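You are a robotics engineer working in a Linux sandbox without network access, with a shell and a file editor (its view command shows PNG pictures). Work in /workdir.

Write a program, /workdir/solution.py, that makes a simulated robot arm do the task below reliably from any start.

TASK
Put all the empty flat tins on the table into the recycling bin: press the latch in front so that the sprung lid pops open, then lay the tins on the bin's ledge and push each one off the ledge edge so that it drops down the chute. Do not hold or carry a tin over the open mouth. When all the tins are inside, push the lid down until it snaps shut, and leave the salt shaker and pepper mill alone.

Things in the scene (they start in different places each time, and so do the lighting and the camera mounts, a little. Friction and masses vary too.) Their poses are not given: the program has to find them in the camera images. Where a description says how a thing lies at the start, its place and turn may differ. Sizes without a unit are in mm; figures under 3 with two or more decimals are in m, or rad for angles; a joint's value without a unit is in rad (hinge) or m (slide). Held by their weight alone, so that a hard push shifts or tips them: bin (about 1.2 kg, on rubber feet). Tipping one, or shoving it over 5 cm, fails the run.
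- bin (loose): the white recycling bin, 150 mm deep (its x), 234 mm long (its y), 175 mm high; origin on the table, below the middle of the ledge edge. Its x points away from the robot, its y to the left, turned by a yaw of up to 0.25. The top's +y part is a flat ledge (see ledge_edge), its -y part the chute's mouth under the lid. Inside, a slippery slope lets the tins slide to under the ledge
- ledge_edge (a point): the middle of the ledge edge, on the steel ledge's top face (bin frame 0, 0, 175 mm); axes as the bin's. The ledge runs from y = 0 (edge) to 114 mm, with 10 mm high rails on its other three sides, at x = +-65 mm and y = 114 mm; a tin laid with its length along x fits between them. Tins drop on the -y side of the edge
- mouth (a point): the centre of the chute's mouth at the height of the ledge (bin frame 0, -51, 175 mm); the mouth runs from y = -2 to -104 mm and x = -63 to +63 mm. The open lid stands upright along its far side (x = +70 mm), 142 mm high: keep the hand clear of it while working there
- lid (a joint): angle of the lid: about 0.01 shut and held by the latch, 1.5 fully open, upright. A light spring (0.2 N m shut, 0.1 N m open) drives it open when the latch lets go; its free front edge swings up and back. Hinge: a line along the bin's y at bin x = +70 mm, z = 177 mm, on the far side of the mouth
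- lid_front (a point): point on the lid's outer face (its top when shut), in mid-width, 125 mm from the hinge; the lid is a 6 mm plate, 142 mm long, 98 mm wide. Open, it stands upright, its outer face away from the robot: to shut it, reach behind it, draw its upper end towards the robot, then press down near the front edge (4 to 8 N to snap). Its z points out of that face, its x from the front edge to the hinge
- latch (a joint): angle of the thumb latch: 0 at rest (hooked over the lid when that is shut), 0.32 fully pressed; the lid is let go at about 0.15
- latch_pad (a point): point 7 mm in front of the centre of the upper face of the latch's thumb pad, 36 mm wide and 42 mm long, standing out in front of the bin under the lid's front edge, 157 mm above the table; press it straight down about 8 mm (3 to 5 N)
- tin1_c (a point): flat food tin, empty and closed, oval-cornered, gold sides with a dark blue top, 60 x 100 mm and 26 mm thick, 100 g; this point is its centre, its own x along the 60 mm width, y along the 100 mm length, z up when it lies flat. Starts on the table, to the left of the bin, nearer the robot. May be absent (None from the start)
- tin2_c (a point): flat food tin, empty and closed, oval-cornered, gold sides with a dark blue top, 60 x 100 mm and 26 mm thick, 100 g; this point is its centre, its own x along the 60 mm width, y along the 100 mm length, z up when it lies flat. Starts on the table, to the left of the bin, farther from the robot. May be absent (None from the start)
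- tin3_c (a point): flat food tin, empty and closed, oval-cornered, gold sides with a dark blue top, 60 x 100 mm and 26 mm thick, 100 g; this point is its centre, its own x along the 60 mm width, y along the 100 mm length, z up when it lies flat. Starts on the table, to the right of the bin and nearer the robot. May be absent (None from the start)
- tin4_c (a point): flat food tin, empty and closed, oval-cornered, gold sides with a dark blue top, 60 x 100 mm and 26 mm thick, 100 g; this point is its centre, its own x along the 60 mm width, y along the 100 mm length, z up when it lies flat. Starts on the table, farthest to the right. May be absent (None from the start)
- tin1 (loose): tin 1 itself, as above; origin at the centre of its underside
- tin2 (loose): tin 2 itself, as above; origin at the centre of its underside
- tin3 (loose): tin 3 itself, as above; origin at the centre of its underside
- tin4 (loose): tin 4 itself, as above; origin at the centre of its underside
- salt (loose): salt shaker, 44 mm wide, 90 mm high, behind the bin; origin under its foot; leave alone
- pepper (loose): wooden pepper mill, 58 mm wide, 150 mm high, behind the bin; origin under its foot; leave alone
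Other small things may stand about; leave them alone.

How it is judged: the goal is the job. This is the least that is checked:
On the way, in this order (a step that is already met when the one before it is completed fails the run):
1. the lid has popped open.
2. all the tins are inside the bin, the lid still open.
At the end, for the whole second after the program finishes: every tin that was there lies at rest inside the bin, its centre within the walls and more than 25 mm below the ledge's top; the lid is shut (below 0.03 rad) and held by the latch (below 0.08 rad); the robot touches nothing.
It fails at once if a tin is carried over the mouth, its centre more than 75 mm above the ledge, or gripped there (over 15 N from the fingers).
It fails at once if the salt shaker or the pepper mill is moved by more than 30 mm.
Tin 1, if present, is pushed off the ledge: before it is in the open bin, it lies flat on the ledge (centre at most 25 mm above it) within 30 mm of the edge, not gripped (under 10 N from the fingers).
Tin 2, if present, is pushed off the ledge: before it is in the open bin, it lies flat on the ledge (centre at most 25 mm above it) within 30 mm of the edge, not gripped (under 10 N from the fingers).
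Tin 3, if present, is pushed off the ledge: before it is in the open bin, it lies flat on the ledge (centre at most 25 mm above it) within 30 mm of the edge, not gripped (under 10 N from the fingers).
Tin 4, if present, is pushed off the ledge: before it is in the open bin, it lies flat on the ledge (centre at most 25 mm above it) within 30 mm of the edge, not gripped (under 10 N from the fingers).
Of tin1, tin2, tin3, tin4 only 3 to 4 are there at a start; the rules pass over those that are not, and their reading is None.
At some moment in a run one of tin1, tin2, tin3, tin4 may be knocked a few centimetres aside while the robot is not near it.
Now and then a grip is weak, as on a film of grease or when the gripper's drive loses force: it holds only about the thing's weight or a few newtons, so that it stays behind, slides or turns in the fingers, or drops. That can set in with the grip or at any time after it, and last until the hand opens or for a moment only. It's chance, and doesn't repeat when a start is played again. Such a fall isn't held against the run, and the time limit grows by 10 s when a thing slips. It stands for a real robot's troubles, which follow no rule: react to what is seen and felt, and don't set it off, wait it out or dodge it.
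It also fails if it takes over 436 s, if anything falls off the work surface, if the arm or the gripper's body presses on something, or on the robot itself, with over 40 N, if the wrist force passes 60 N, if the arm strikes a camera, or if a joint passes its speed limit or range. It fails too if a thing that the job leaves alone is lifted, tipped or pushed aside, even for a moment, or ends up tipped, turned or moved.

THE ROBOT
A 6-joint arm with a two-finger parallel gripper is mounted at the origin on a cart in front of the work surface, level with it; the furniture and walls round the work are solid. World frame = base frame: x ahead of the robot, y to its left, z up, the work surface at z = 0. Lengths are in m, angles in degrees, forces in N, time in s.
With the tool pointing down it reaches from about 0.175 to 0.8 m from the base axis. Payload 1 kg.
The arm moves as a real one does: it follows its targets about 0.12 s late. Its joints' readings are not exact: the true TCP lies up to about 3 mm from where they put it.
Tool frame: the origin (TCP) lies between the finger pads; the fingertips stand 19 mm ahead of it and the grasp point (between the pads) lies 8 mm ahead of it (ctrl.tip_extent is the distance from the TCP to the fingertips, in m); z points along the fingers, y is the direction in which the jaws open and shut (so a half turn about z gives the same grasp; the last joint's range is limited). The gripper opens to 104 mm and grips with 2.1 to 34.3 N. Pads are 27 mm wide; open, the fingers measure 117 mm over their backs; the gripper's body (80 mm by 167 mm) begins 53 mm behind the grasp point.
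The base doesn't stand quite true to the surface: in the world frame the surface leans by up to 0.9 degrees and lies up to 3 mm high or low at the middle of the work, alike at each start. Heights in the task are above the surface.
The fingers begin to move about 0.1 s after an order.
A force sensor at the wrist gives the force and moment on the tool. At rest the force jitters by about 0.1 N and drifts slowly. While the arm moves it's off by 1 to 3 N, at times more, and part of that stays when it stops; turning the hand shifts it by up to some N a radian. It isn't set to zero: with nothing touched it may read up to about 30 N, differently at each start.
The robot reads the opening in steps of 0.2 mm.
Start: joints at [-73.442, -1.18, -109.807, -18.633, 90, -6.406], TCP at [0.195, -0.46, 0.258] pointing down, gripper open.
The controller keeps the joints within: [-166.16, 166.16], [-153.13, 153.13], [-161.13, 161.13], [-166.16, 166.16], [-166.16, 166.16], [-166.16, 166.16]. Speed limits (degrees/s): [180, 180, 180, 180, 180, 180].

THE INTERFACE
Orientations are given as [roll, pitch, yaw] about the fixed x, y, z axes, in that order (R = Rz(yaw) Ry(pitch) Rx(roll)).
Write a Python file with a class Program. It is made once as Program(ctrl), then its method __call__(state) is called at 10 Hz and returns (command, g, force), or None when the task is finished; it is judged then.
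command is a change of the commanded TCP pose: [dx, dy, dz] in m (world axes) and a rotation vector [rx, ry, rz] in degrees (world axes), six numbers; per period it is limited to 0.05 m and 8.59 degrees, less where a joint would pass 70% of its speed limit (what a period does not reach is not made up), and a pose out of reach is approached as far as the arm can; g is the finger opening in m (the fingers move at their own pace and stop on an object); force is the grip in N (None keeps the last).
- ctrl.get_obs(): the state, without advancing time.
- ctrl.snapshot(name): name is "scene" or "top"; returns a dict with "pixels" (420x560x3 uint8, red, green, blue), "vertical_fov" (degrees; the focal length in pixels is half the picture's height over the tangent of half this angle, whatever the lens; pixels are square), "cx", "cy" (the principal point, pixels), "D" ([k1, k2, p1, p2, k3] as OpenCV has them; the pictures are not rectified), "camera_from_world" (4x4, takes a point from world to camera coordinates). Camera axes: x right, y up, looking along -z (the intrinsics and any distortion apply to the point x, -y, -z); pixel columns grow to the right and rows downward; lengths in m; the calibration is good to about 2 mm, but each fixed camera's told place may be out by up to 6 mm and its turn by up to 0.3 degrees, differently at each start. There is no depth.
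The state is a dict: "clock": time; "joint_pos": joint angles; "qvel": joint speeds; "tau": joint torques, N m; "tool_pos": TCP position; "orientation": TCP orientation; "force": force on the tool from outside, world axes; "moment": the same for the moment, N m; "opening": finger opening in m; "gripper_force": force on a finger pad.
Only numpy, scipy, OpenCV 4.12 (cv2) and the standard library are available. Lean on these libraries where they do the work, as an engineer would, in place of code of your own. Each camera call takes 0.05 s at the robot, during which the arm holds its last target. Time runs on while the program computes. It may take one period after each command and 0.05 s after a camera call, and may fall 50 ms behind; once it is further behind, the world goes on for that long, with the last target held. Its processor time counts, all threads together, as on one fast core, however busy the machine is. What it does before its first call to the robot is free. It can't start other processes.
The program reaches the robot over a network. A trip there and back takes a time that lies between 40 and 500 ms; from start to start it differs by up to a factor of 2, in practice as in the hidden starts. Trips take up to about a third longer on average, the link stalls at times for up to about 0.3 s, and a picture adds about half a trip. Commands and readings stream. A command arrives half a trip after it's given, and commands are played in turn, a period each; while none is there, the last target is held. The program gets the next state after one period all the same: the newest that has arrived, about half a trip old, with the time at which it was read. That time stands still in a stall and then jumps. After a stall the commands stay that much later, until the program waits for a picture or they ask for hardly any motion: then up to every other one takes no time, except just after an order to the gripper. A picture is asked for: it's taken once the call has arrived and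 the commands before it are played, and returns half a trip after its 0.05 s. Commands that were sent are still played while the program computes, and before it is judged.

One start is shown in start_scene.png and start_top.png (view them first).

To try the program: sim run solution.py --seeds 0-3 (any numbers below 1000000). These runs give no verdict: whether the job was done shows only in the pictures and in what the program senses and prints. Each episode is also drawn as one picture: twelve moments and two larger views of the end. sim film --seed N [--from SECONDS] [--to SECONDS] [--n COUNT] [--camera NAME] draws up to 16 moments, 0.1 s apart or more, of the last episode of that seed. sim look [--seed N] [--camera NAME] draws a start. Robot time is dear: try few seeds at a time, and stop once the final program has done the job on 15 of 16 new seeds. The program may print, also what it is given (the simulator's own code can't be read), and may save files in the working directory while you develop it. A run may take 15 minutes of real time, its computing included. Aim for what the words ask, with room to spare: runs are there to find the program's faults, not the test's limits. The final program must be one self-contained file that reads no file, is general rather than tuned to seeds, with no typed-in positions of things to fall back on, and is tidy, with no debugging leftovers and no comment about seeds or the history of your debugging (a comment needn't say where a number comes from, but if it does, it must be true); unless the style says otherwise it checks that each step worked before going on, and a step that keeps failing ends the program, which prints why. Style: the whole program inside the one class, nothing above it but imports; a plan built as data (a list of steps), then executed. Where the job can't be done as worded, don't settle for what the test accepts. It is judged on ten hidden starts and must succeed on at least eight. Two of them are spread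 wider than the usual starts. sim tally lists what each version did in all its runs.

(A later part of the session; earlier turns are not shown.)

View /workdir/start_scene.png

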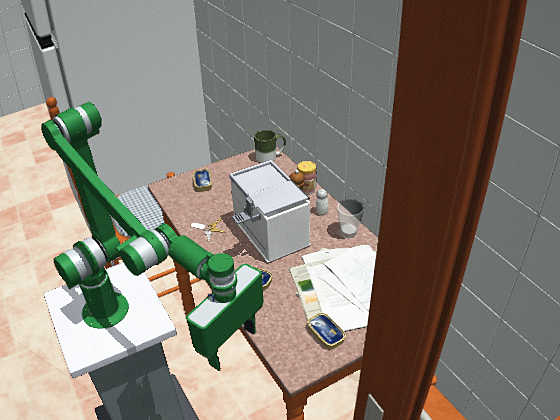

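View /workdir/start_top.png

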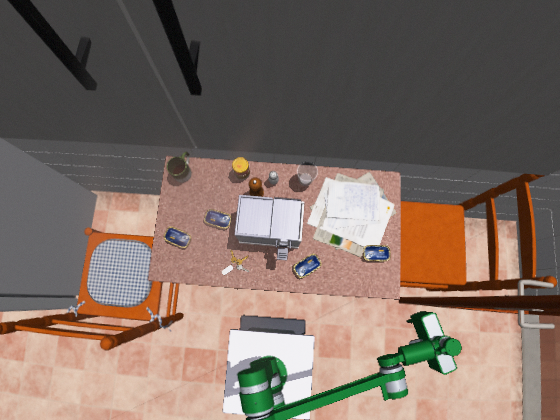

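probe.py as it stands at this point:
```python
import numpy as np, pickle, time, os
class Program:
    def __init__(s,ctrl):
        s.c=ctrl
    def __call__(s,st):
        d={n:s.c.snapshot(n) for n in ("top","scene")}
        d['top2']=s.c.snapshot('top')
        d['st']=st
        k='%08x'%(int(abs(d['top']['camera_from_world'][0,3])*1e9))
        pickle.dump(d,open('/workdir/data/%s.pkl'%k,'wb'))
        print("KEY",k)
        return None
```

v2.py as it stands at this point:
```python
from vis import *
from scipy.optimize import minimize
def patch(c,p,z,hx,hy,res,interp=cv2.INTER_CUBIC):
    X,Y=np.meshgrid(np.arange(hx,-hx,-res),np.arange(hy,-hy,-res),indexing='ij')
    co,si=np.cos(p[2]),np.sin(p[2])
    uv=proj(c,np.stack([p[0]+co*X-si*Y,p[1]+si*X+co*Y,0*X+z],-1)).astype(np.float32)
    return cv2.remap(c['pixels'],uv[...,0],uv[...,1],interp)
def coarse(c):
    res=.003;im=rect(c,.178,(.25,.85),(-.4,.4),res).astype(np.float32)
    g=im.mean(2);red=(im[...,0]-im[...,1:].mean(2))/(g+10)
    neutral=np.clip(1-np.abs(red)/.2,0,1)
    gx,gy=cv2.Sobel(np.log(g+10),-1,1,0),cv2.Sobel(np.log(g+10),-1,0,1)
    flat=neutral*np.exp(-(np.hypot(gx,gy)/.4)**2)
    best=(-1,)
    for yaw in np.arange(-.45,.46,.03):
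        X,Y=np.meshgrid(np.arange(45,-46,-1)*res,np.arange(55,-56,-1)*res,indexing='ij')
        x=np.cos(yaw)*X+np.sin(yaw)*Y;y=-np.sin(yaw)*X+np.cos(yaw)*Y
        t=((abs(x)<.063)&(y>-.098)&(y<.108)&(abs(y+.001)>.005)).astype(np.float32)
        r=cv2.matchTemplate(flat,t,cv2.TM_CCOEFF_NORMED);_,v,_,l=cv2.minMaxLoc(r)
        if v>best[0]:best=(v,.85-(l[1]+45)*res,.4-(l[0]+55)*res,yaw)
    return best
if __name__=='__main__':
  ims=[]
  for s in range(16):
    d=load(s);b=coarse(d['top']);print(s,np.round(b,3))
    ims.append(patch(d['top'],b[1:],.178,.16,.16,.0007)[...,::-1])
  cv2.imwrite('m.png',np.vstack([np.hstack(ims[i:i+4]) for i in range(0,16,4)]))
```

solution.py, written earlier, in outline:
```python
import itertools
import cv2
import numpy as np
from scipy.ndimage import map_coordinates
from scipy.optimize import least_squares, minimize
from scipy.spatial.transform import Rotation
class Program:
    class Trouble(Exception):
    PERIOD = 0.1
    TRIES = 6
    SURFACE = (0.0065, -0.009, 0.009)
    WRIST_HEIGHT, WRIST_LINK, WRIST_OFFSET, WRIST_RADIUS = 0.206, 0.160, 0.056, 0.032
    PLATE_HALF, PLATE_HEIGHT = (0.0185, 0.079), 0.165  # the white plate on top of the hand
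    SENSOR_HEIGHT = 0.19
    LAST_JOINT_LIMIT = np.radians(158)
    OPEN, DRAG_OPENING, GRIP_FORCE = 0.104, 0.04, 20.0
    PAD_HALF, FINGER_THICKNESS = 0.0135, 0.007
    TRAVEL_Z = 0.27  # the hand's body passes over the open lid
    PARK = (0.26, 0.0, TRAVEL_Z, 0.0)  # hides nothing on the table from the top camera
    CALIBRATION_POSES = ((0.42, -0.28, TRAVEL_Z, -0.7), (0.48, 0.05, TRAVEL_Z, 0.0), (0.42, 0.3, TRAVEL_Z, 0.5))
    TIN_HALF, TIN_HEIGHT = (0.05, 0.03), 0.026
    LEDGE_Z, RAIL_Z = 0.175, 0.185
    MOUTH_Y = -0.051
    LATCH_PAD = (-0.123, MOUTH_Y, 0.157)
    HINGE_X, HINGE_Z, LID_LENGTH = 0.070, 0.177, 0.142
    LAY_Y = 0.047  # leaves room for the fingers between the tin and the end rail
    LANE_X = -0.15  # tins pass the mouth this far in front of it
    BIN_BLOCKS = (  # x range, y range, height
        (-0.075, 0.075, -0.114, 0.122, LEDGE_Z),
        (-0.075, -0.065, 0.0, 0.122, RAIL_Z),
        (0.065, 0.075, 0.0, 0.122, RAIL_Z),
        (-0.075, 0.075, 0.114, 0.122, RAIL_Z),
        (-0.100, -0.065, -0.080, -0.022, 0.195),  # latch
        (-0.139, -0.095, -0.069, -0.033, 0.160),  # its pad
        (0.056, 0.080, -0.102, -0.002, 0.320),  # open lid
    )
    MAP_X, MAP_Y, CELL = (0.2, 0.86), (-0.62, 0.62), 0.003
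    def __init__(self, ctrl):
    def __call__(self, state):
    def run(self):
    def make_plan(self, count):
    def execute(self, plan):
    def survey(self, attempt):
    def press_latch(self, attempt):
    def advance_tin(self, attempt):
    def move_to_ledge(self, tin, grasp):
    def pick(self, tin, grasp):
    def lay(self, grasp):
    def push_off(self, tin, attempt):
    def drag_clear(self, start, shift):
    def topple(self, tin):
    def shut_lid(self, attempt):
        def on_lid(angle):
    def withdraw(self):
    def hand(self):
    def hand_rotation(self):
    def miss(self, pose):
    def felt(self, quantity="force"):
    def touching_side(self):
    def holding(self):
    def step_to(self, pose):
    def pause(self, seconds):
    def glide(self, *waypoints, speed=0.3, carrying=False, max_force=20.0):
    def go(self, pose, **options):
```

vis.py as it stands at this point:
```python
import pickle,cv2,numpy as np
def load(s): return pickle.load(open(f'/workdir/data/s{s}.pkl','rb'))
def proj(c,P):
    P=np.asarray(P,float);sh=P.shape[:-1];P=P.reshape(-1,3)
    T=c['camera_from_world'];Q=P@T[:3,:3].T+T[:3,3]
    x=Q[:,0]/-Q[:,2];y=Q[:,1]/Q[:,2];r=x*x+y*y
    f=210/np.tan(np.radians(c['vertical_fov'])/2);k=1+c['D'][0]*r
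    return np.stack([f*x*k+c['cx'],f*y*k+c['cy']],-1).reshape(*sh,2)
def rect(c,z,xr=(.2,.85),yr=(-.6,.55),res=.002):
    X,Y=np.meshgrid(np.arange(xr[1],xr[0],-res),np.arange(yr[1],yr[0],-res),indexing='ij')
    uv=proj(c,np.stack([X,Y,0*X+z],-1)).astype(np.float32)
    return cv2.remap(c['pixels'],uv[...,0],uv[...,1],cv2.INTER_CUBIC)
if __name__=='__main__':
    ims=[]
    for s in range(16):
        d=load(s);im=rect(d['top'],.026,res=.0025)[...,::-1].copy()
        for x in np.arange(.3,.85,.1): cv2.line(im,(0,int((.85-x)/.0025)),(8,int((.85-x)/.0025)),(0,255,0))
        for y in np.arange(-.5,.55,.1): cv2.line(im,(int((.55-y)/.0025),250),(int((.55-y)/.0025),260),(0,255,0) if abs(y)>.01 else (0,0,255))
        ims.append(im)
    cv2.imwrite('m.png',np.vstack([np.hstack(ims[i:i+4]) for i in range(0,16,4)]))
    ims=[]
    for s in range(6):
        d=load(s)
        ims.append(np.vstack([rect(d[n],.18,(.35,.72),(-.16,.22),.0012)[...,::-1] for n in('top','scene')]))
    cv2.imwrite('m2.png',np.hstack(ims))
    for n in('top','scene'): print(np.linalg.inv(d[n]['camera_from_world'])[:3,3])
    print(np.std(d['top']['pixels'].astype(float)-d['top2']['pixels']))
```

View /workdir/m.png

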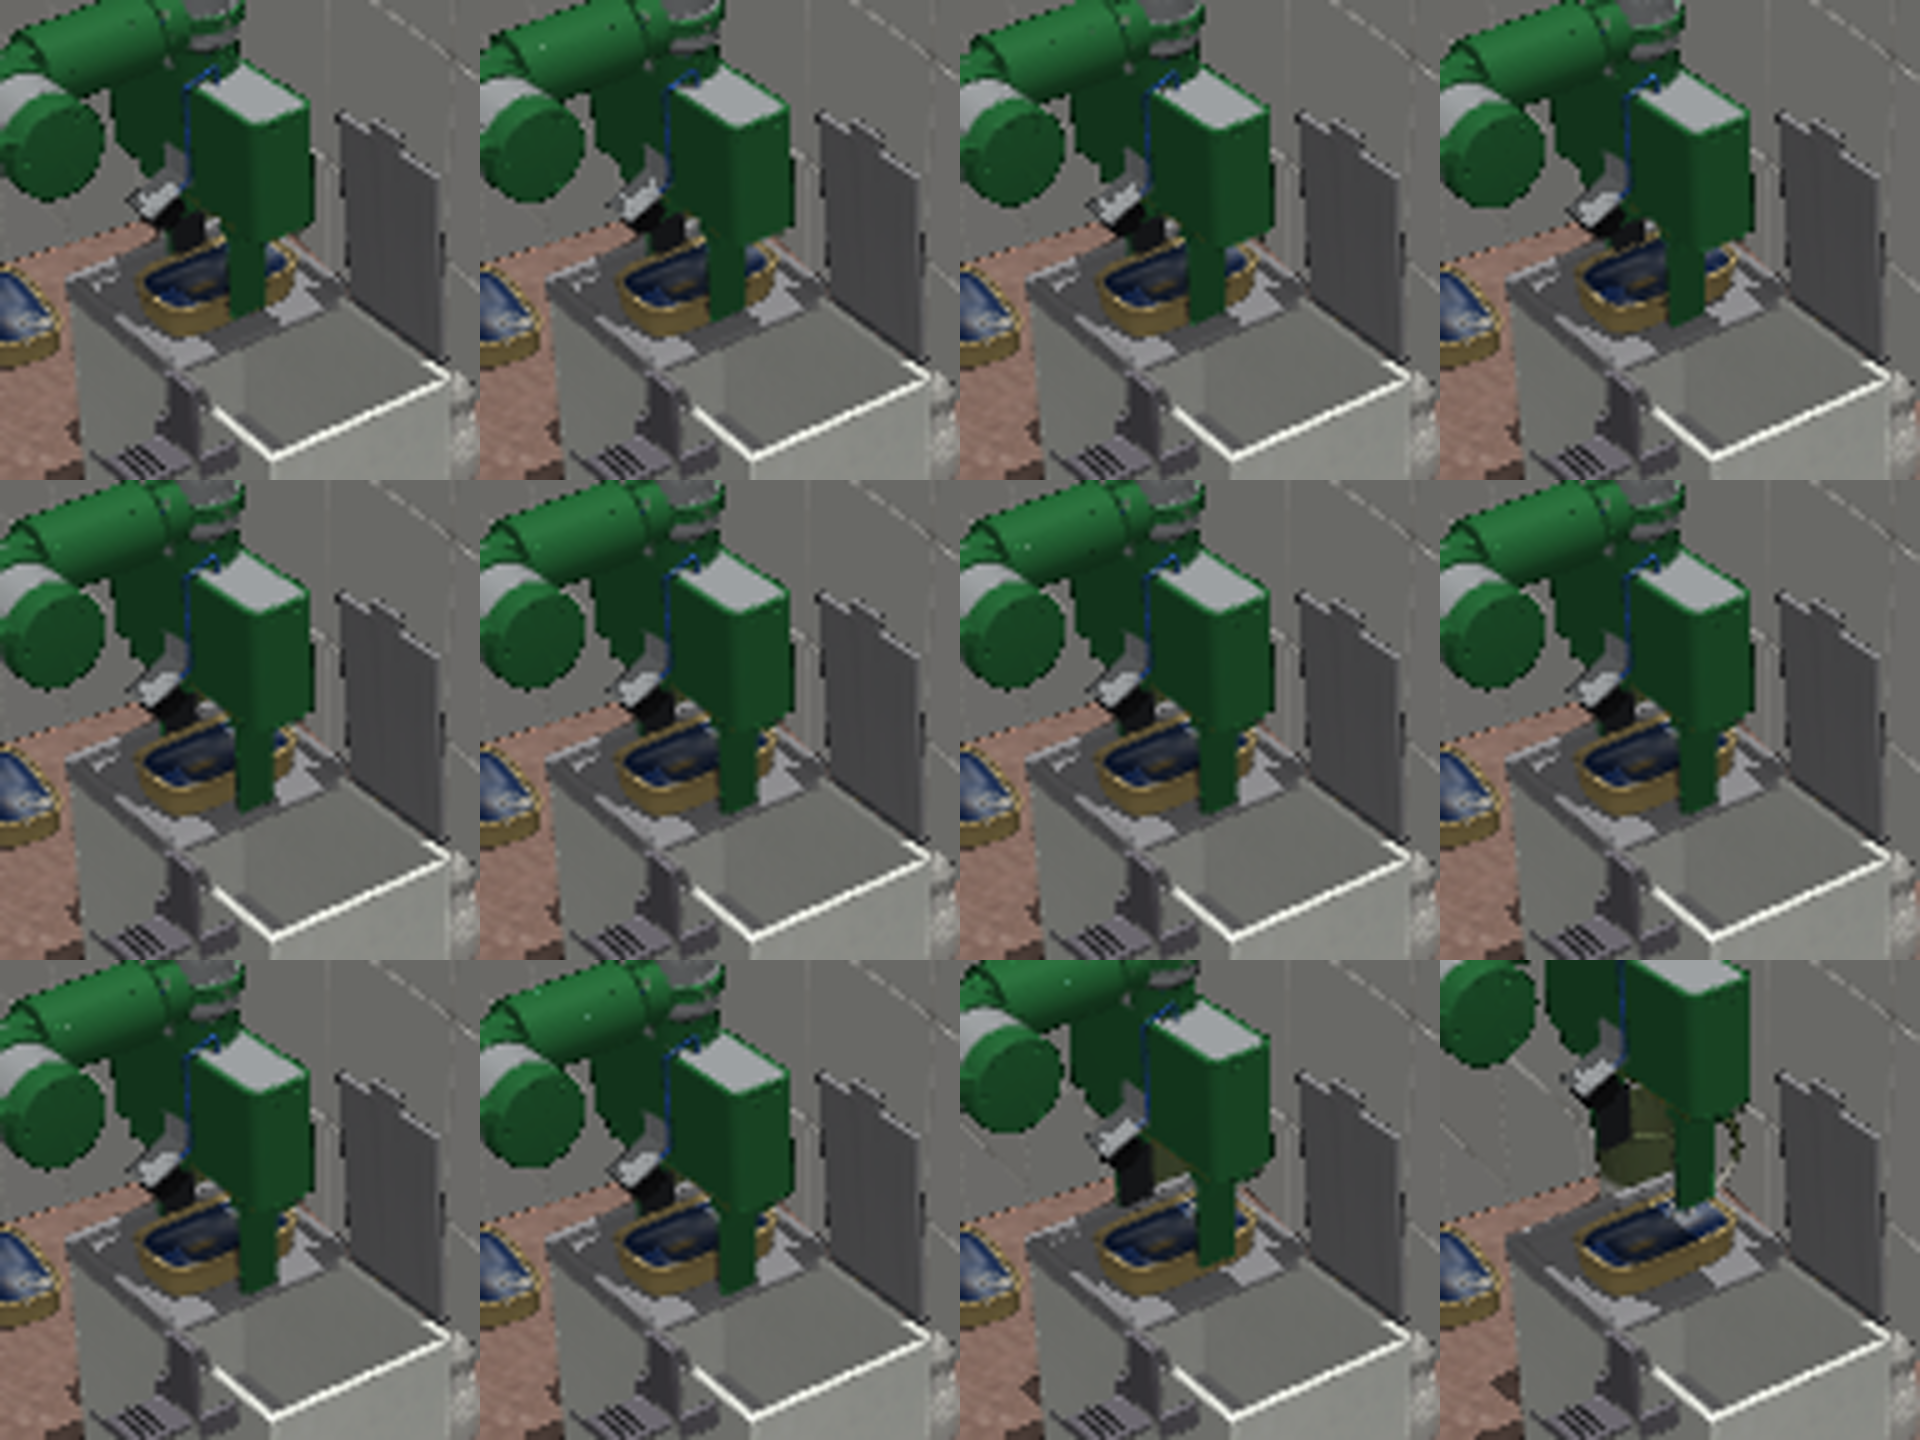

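```bash
cd /workdir; for r in 203-206 207-210; do sim run solution.py --seeds $r >> final.log; done; sed -n '/^seed 203: ran/,$p' final.log | grep -vE "s: (lay|push|open|find|shut).*[a-z]$"
```

```text
seed 203: ran (159.52 s, 0.57 s of it while the program computed)
  peaks (forces smoothed over 0.04 s; joint_speed as a share of its limit): {'wrist_N': 15.95, 'joint_speed': 0.45}
  printed:
    done: no tin is left in sight and the lid is shut
seed 204: ran (234.44 s, 1.11 s of it while the program computed)
  peaks (forces smoothed over 0.04 s; joint_speed as a share of its limit): {'wrist_N': 16.84, 'joint_speed': 0.47}
  printed:
             the tin slipped out of the fingers
    173.1 s: lay tin 4 of 4 on the ledge (try 2)
    done: no tin is left in sight and the lid is shut
seed 205: ran (67.7 s, 0.8 s of it while the program computed)
  peaks (forces smoothed over 0.04 s; joint_speed as a share of its limit): {'wrist_N': 15.19, 'joint_speed': 0.36}
  printed:
     20.9 s: open the lid (try 2)
     29.8 s: open the lid (try 3)
     38.4 s: open the lid (try 4)
     47.1 s: open the lid (try 5)
     56.0 s: open the lid (try 6)
    giving up: could not open the lid in 6 tries
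seed 206: ran (169.17 s, 0.76 s of it while the program computed)
  peaks (forces smoothed over 0.04 s; joint_speed as a share of its limit): {'wrist_N': 16.87, 'joint_speed': 0.44}
  printed:
     64.8 s: push tin 1 of 2 off the ledge (try 2)
     89.5 s: push tin 1 of 2 off the ledge (try 3)
    done: no tin is left in sight and the lid is shut
seed 203 drawn, picture: /workdir/pics/film_45_203.png
seed 204 drawn, picture: /workdir/pics/film_45_204.png
seed 205 drawn, picture: /workdir/pics/film_45_205.png
seed 206 drawn, picture: /workdir/pics/film_45_206.png
4 run
seed 207: ran (232.72 s, 0.93 s of it while the program computed)
  peaks (forces smoothed over 0.04 s; joint_speed as a share of its limit): {'wrist_N': 16.03, 'joint_speed': 0.55}
  printed:
     48.1 s: lay tin 1 of 4 on the ledge (try 2)
             the tin slipped out of the fingers
    174.0 s: lay tin 4 of 4 on the ledge (try 2)
    done: no tin is left in sight and the lid is shut
seed 208: ran (234.72 s, 1.11 s of it while the program computed)
  peaks (forces smoothed over 0.04 s; joint_speed as a share of its limit): {'wrist_N': 16.99, 'joint_speed': 0.39}
  printed:
     48.6 s: lay tin 1 of 4 on the ledge (try 2)
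    done: no tin is left in sight and the lid is shut
seed 209: ran (216.86 s, 1.05 s of it while the program computed)
  peaks (forces smoothed over 0.04 s; joint_speed as a share of its limit): {'wrist_N': 18.47, 'joint_speed': 0.48}
  printed:
    done: no tin is left in sight and the lid is shut
seed 210: ran (195.38 s, 0.92 s of it while the program computed)
  peaks (forces smoothed over 0.04 s; joint_speed as a share of its limit): {'wrist_N': 18.34, 'joint_speed': 0.53}
  printed:
             felt no ledge under the tin
    done: no tin is left in sight and the lid is shut
seed 207 drawn, picture: /workdir/pics/film_49_207.png
seed 208 drawn, picture: /workdir/pics/film_49_208.png
seed 209 drawn, picture: /workdir/pics/film_49_209.png
seed 210 drawn, picture: /workdir/pics/film_49_210.png
4 run
```

```bash
cd /workdir; cat > pr.sh <<'E'
sim run probe.py --seeds $1 > probe.log; python3 - <<'P'
import re,os
t=open('/workdir/probe.log').read()
for s,k in re.findall(r'seed (\d+):.*?KEY (\w+)',t,re.S):
    os.rename(f'/workdir/data/{k}.pkl',f'/workdir/data/s{s}.pkl')
P
E
bash pr.sh 205,206; cat > v8.py <<'E'
from v2 import *
import sys
from solution import Program
class C: tip_extent=.019
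ims=[]
for s in sys.argv[1:]:
    v=load(s)['top'];P=Program(C());P.first_view=v;P.bin=P.find_bin(v);print(s,P.bin)
    S=3;im=cv2.resize(v['pixels'][...,::-1],None,fx=S,fy=S,interpolation=cv2.INTER_CUBIC)
    def dr(o,z):
        for q in P.project(v,np.c_[o,P.floor(o)+z]): cv2.circle(im,tuple(((q+.5)*S).astype(int).tolist()),1,(0,255,0),-1)
    for t in P.find_tins(v): dr(P.place(t['pose'],P.outline((.05,.03),.012,24)),t['top'])
    dr(P.place(P.bin,P.outline((.072,.117),.002)+[0,.004]),.185);dr(P.place(P.bin,[[-.123,-.051]]),.157)
    c=(P.project(v,np.array([[.56,0,0]]))[0]*S).astype(int);ims.append(im[c[1]-230:c[1]+230,c[0]-430:c[0]+430])
cv2.imwrite('m.png',np.vstack([np.hstack(ims[i:i+2]) for i in range(0,len(ims),2)]))
E
python3 v8.py 205 206; grep -A22 "^seed 206: ran" final.log; sim film --seed 205 --from 12 --to 21 --n 4
```

View /workdir/m.png

View /workdir/pics/film_45_205.png

```text
205 [ 0.61666178  0.09181227 -0.15316711]
206 [ 0.5949527  0.1055579 -0.0939121]
seed 206: ran (169.17 s, 0.76 s of it while the program computed)
  peaks (forces smoothed over 0.04 s; joint_speed as a share of its limit): {'wrist_N': 16.87, 'joint_speed': 0.44}
  printed:
      0.0 s: find the bin and the tins
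     13.4 s: open the lid
     24.2 s: lay tin 1 of 2 on the ledge
     49.3 s: push tin 1 of 2 off the ledge
     64.8 s: push tin 1 of 2 off the ledge (try 2)
     89.5 s: push tin 1 of 2 off the ledge (try 3)
    105.2 s: lay tin 2 of 2 on the ledge
    133.9 s: push tin 2 of 2 off the ledge
    148.4 s: shut the lid
    done: no tin is left in sight and the lid is shut
seed 203 drawn, picture: /workdir/pics/film_45_203.png
seed 204 drawn, picture: /workdir/pics/film_45_204.png
seed 205 drawn, picture: /workdir/pics/film_45_205.png
seed 206 drawn, picture: /workdir/pics/film_45_206.png
4 run
seed 207: ran (232.72 s, 0.93 s of it while the program computed)
  peaks (forces smoothed over 0.04 s; joint_speed as a share of its limit): {'wrist_N': 16.03, 'joint_speed': 0.55}
  printed:
      0.0 s: find the bin and the tins
     12.2 s: open the lid
picture: /workdir/pics/part_19_205.png
```

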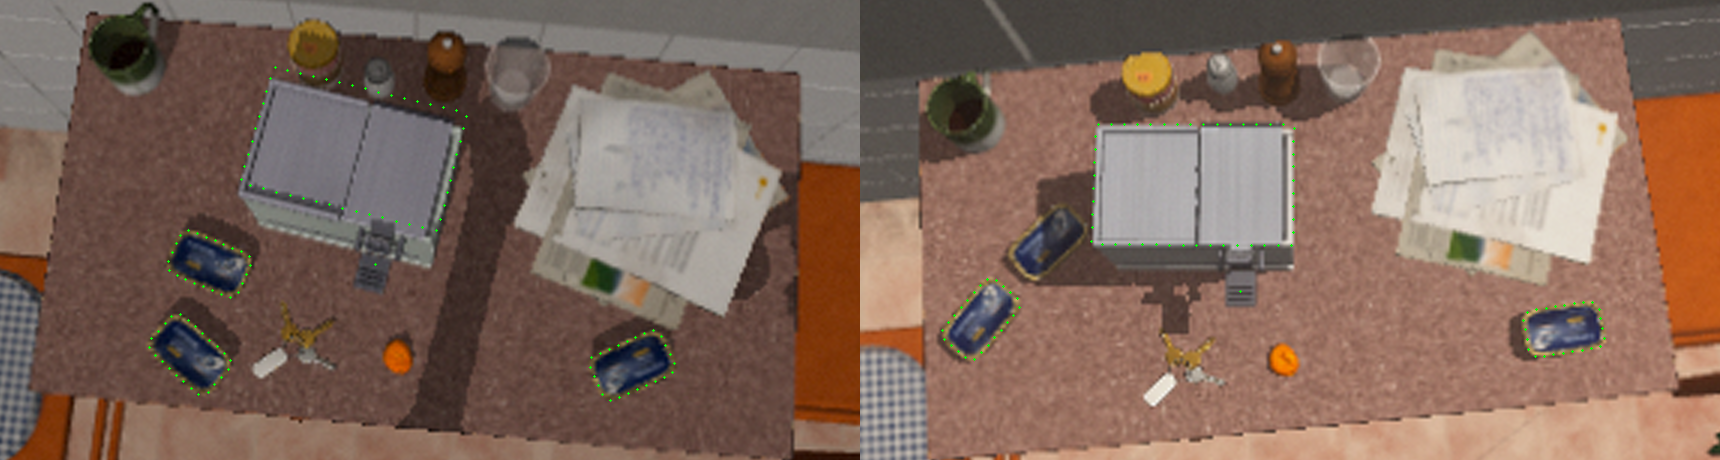

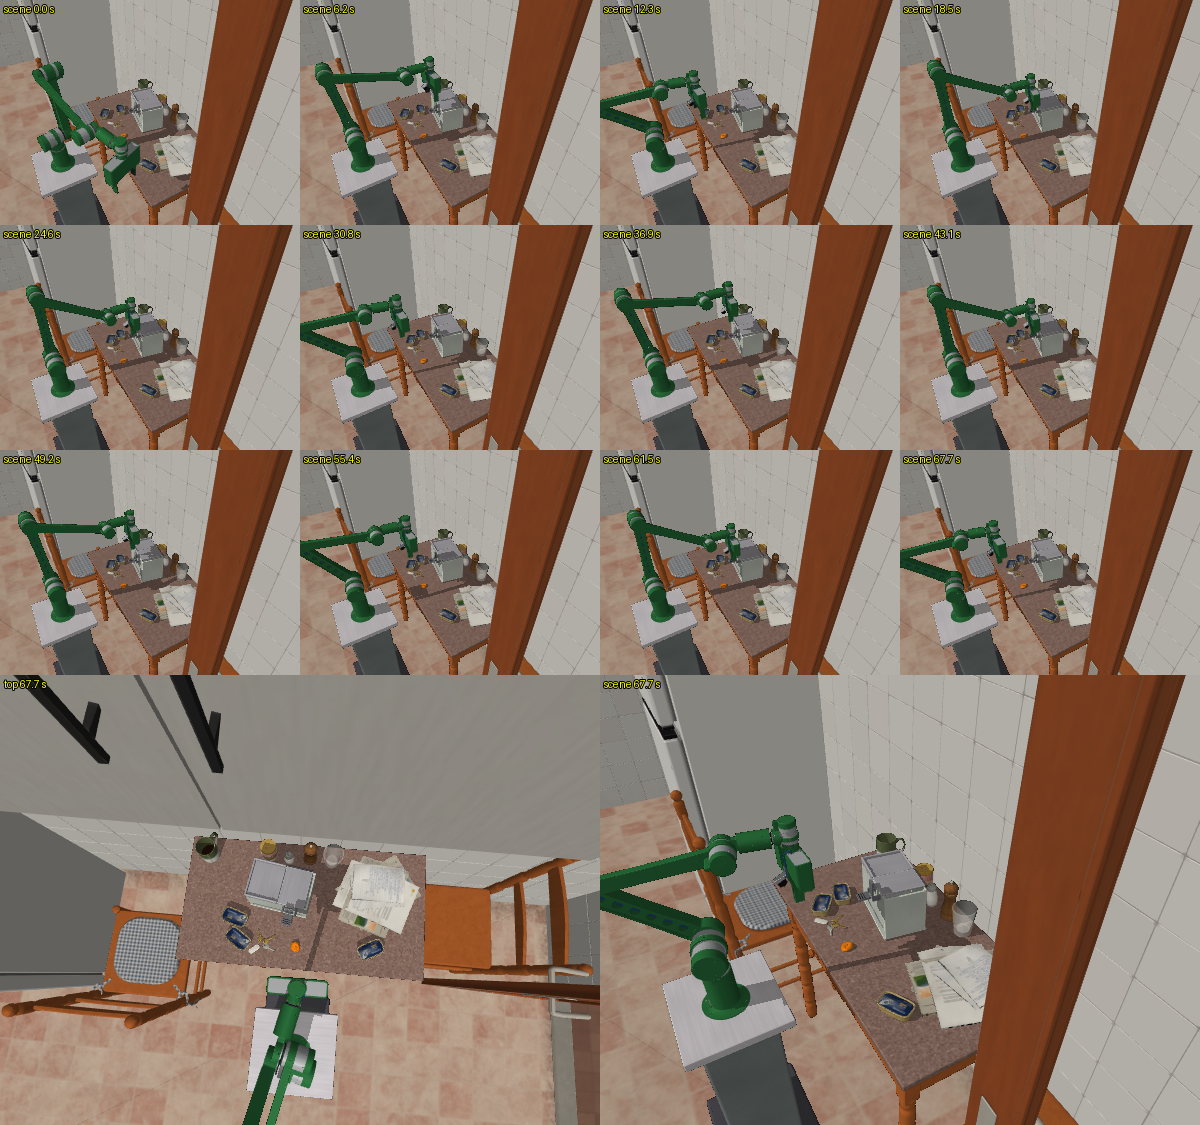

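```bash
cd /workdir; sed -i "/top2/d" probe.py; bash pr.sh 16-87; ls data/s*.pkl | wc -l; cat > v9.py <<'E'
from v2 import *
import sys,glob
from solution import Program
from multiprocessing import Pool
class C: tip_extent=.019
S=sorted(int(f[6:-4]) for f in glob.glob('data/s*.pkl'))
def one(s):
    d=load(s);v=d['top'];P=Program(C());P.first_view=v;P.bin=P.find_bin(v);T=P.find_tins(v)
    im=patch(v,P.bin,.185+P.floor(P.bin),.15,.14,.0016)[...,::-1].copy()
    for x in(-.072,.072):
        r=int(round((.15-x)/.0016));im[r,:22]=im[r,-22:]=(0,255,0)
    c=int(round((.14+.002)/.0016));im[30:50,c]=(0,255,0)
    cv2.putText(im,f'{s}:{len(T)}',(2,14),0,.5,(0,255,255),2)
    t=np.dstack([P.birds_eye(v,v['pixels'][...,k],0.) for k in(2,1,0)]).copy()
    for u in T: cv2.circle(t,tuple(P.cells_below(v,u['pose'][:2],.026)[::-1].astype(int).tolist()),7,(0,255,0),-1)
    t=cv2.resize(t[::-1,::-1][40:190,35:380],None,fx=.6,fy=.6,interpolation=cv2.INTER_AREA);cv2.putText(t,str(s),(2,12),0,.4,(0,255,255),1)
    return im,t,P.bin
if __name__=='__main__':
    R=Pool(4).map(one,S)
    cv2.imwrite('m.png',np.vstack([np.hstack([r[0] for r in R[i:i+10]]) for i in range(0,90,10)]))
    cv2.imwrite('m2.png',np.vstack([np.hstack([r[1] for r in R[i:i+9]]) for i in range(0,90,9)]))
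    B=np.array([r[2] for r in R]);print(B.min(0),B.max(0));np.save(sys.argv[1],B)
E
OMP_NUM_THREADS=1 python3 v9.py b_old.npy
```

View /workdir/m.png

View /workdir/m2.png

```text
90
[ 0.54440097  0.00205323 -0.2510482 ] [0.63433843 0.19686043 0.24709069]
```

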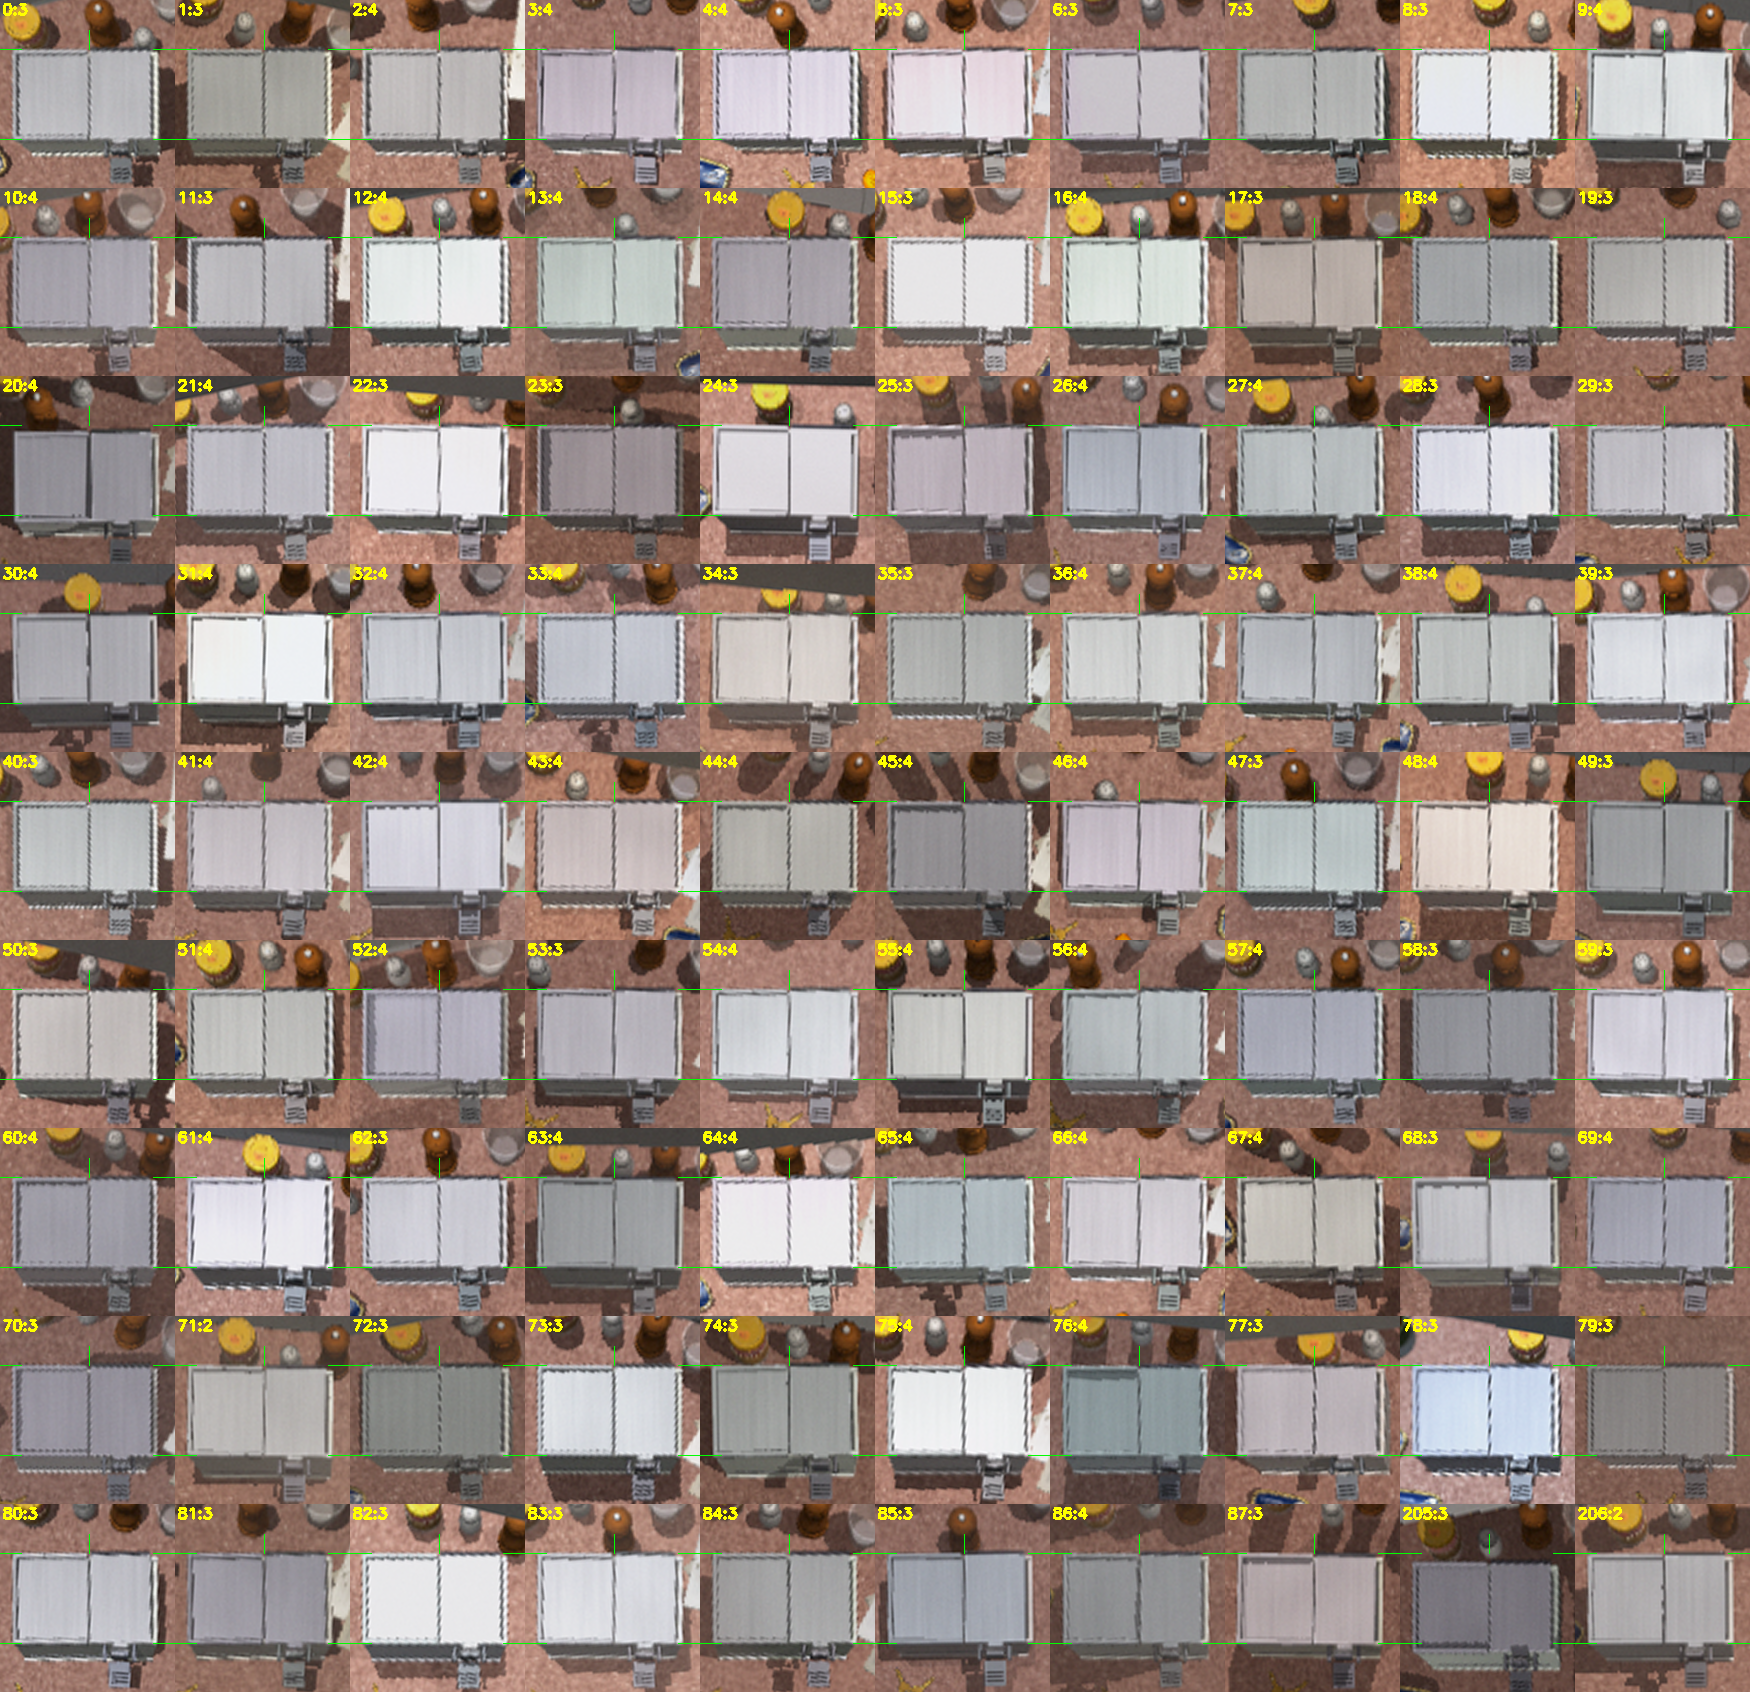

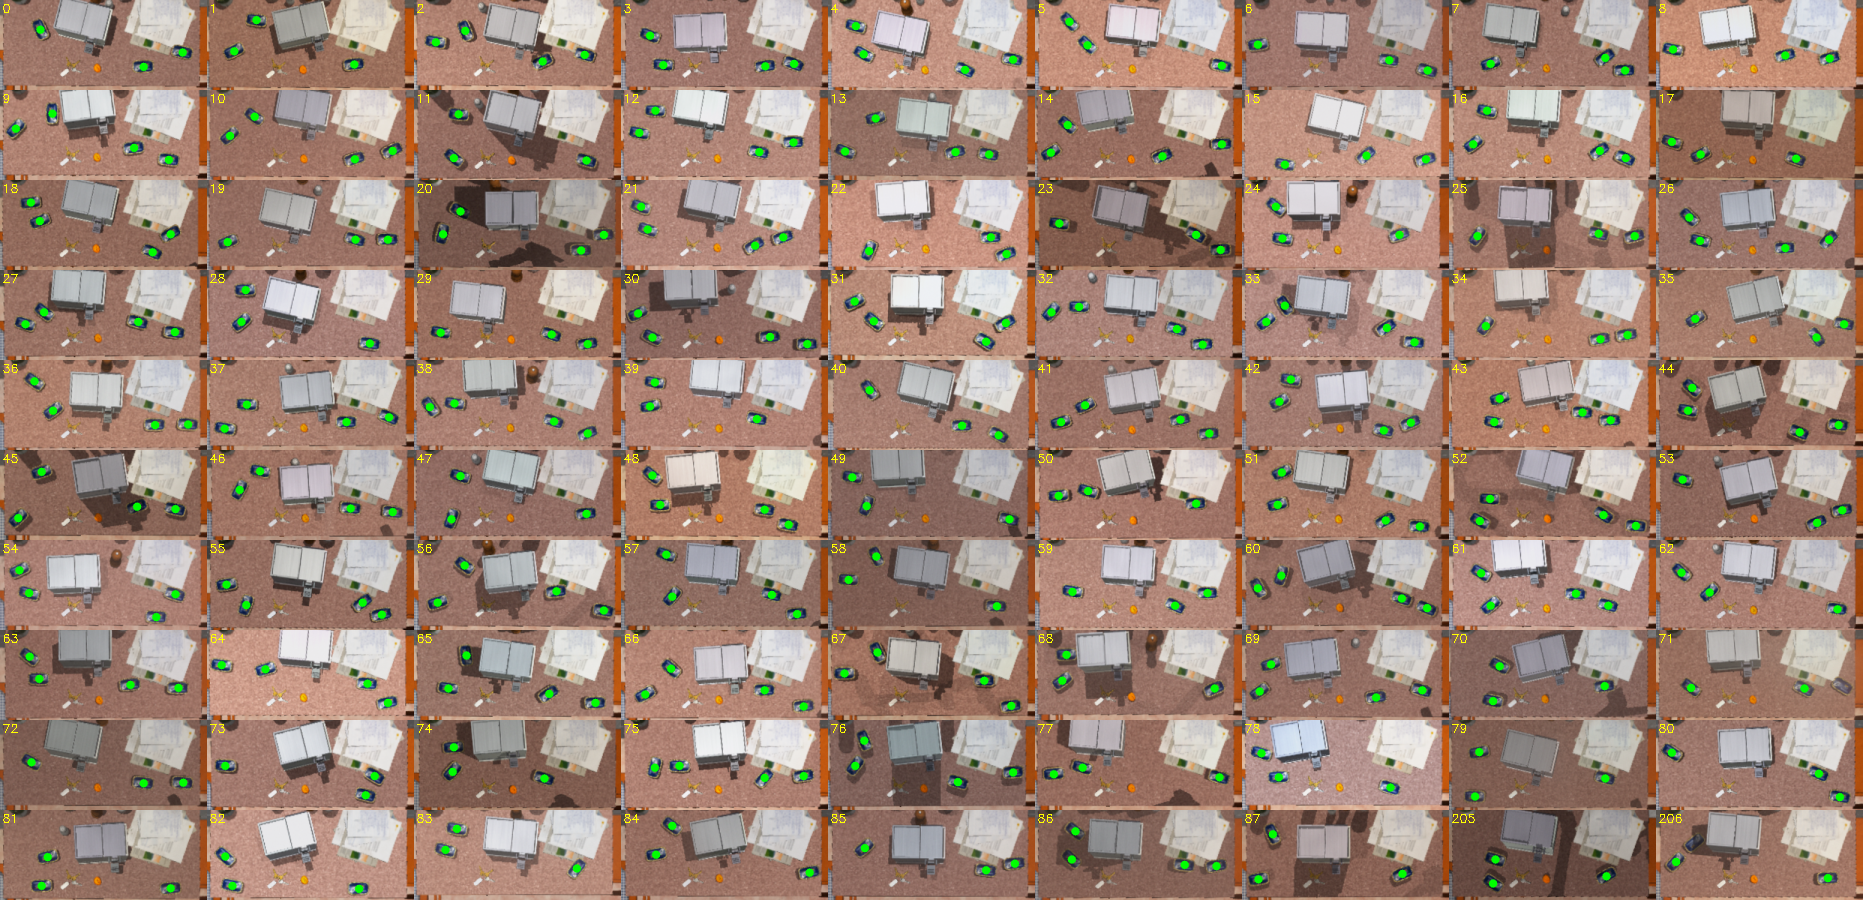

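```bash
cd /workdir; cat > v10.py <<'E'
from v2 import *
from solution import Program
class C: tip_extent=.019
rows=[]
for s in(71,206,78,20,17,205):
    v=load(s)['top'];P=Program(C());P.first_view=v;P.bin=P.find_bin(v)
    L,R,G=P.colours(v);be=lambda a:P.birds_eye(v,a,.026)[::-1,::-1][20:200,30:385]
    pts=P.place(P.bin,P.grid([-.04,0,.04],[-.06,.06]));print(s,'steel',P.sample(v,R,pts,.175).mean().round(3),P.sample(v,G,pts,.175).mean().round(3),'table',np.median(be(R)).round(3),np.median(be(G)).round(3))
    g=be(G);col=np.dstack([np.clip(-g/.12,0,1),np.clip(g/.2,0,1),np.clip(g/.2,0,1)])*255
    rows.append(np.hstack([np.dstack([be(v['pixels'][...,k]) for k in(2,1,0)]),col,np.dstack([g<-.06,g<-.03,g<-.01])*255,np.dstack([np.clip(be(R)/.12+.1,0,1)]*3)*255]).astype(np.uint8))
cv2.imwrite('m.png',cv2.resize(np.vstack(rows),None,fx=1.35,fy=1.35))
E
python3 v10.py
```

View /workdir/m.png

```text
71 steel 0.005 0.005 table 0.09 0.04
206 steel 0.004 -0.002 table 0.096 0.038
78 steel -0.02 -0.049 table 0.064 0.008
20 steel 0.007 -0.015 table 0.086 0.032
17 steel 0.019 0.013 table 0.113 0.051
205 steel 0.009 -0.019 table 0.098 0.031
```

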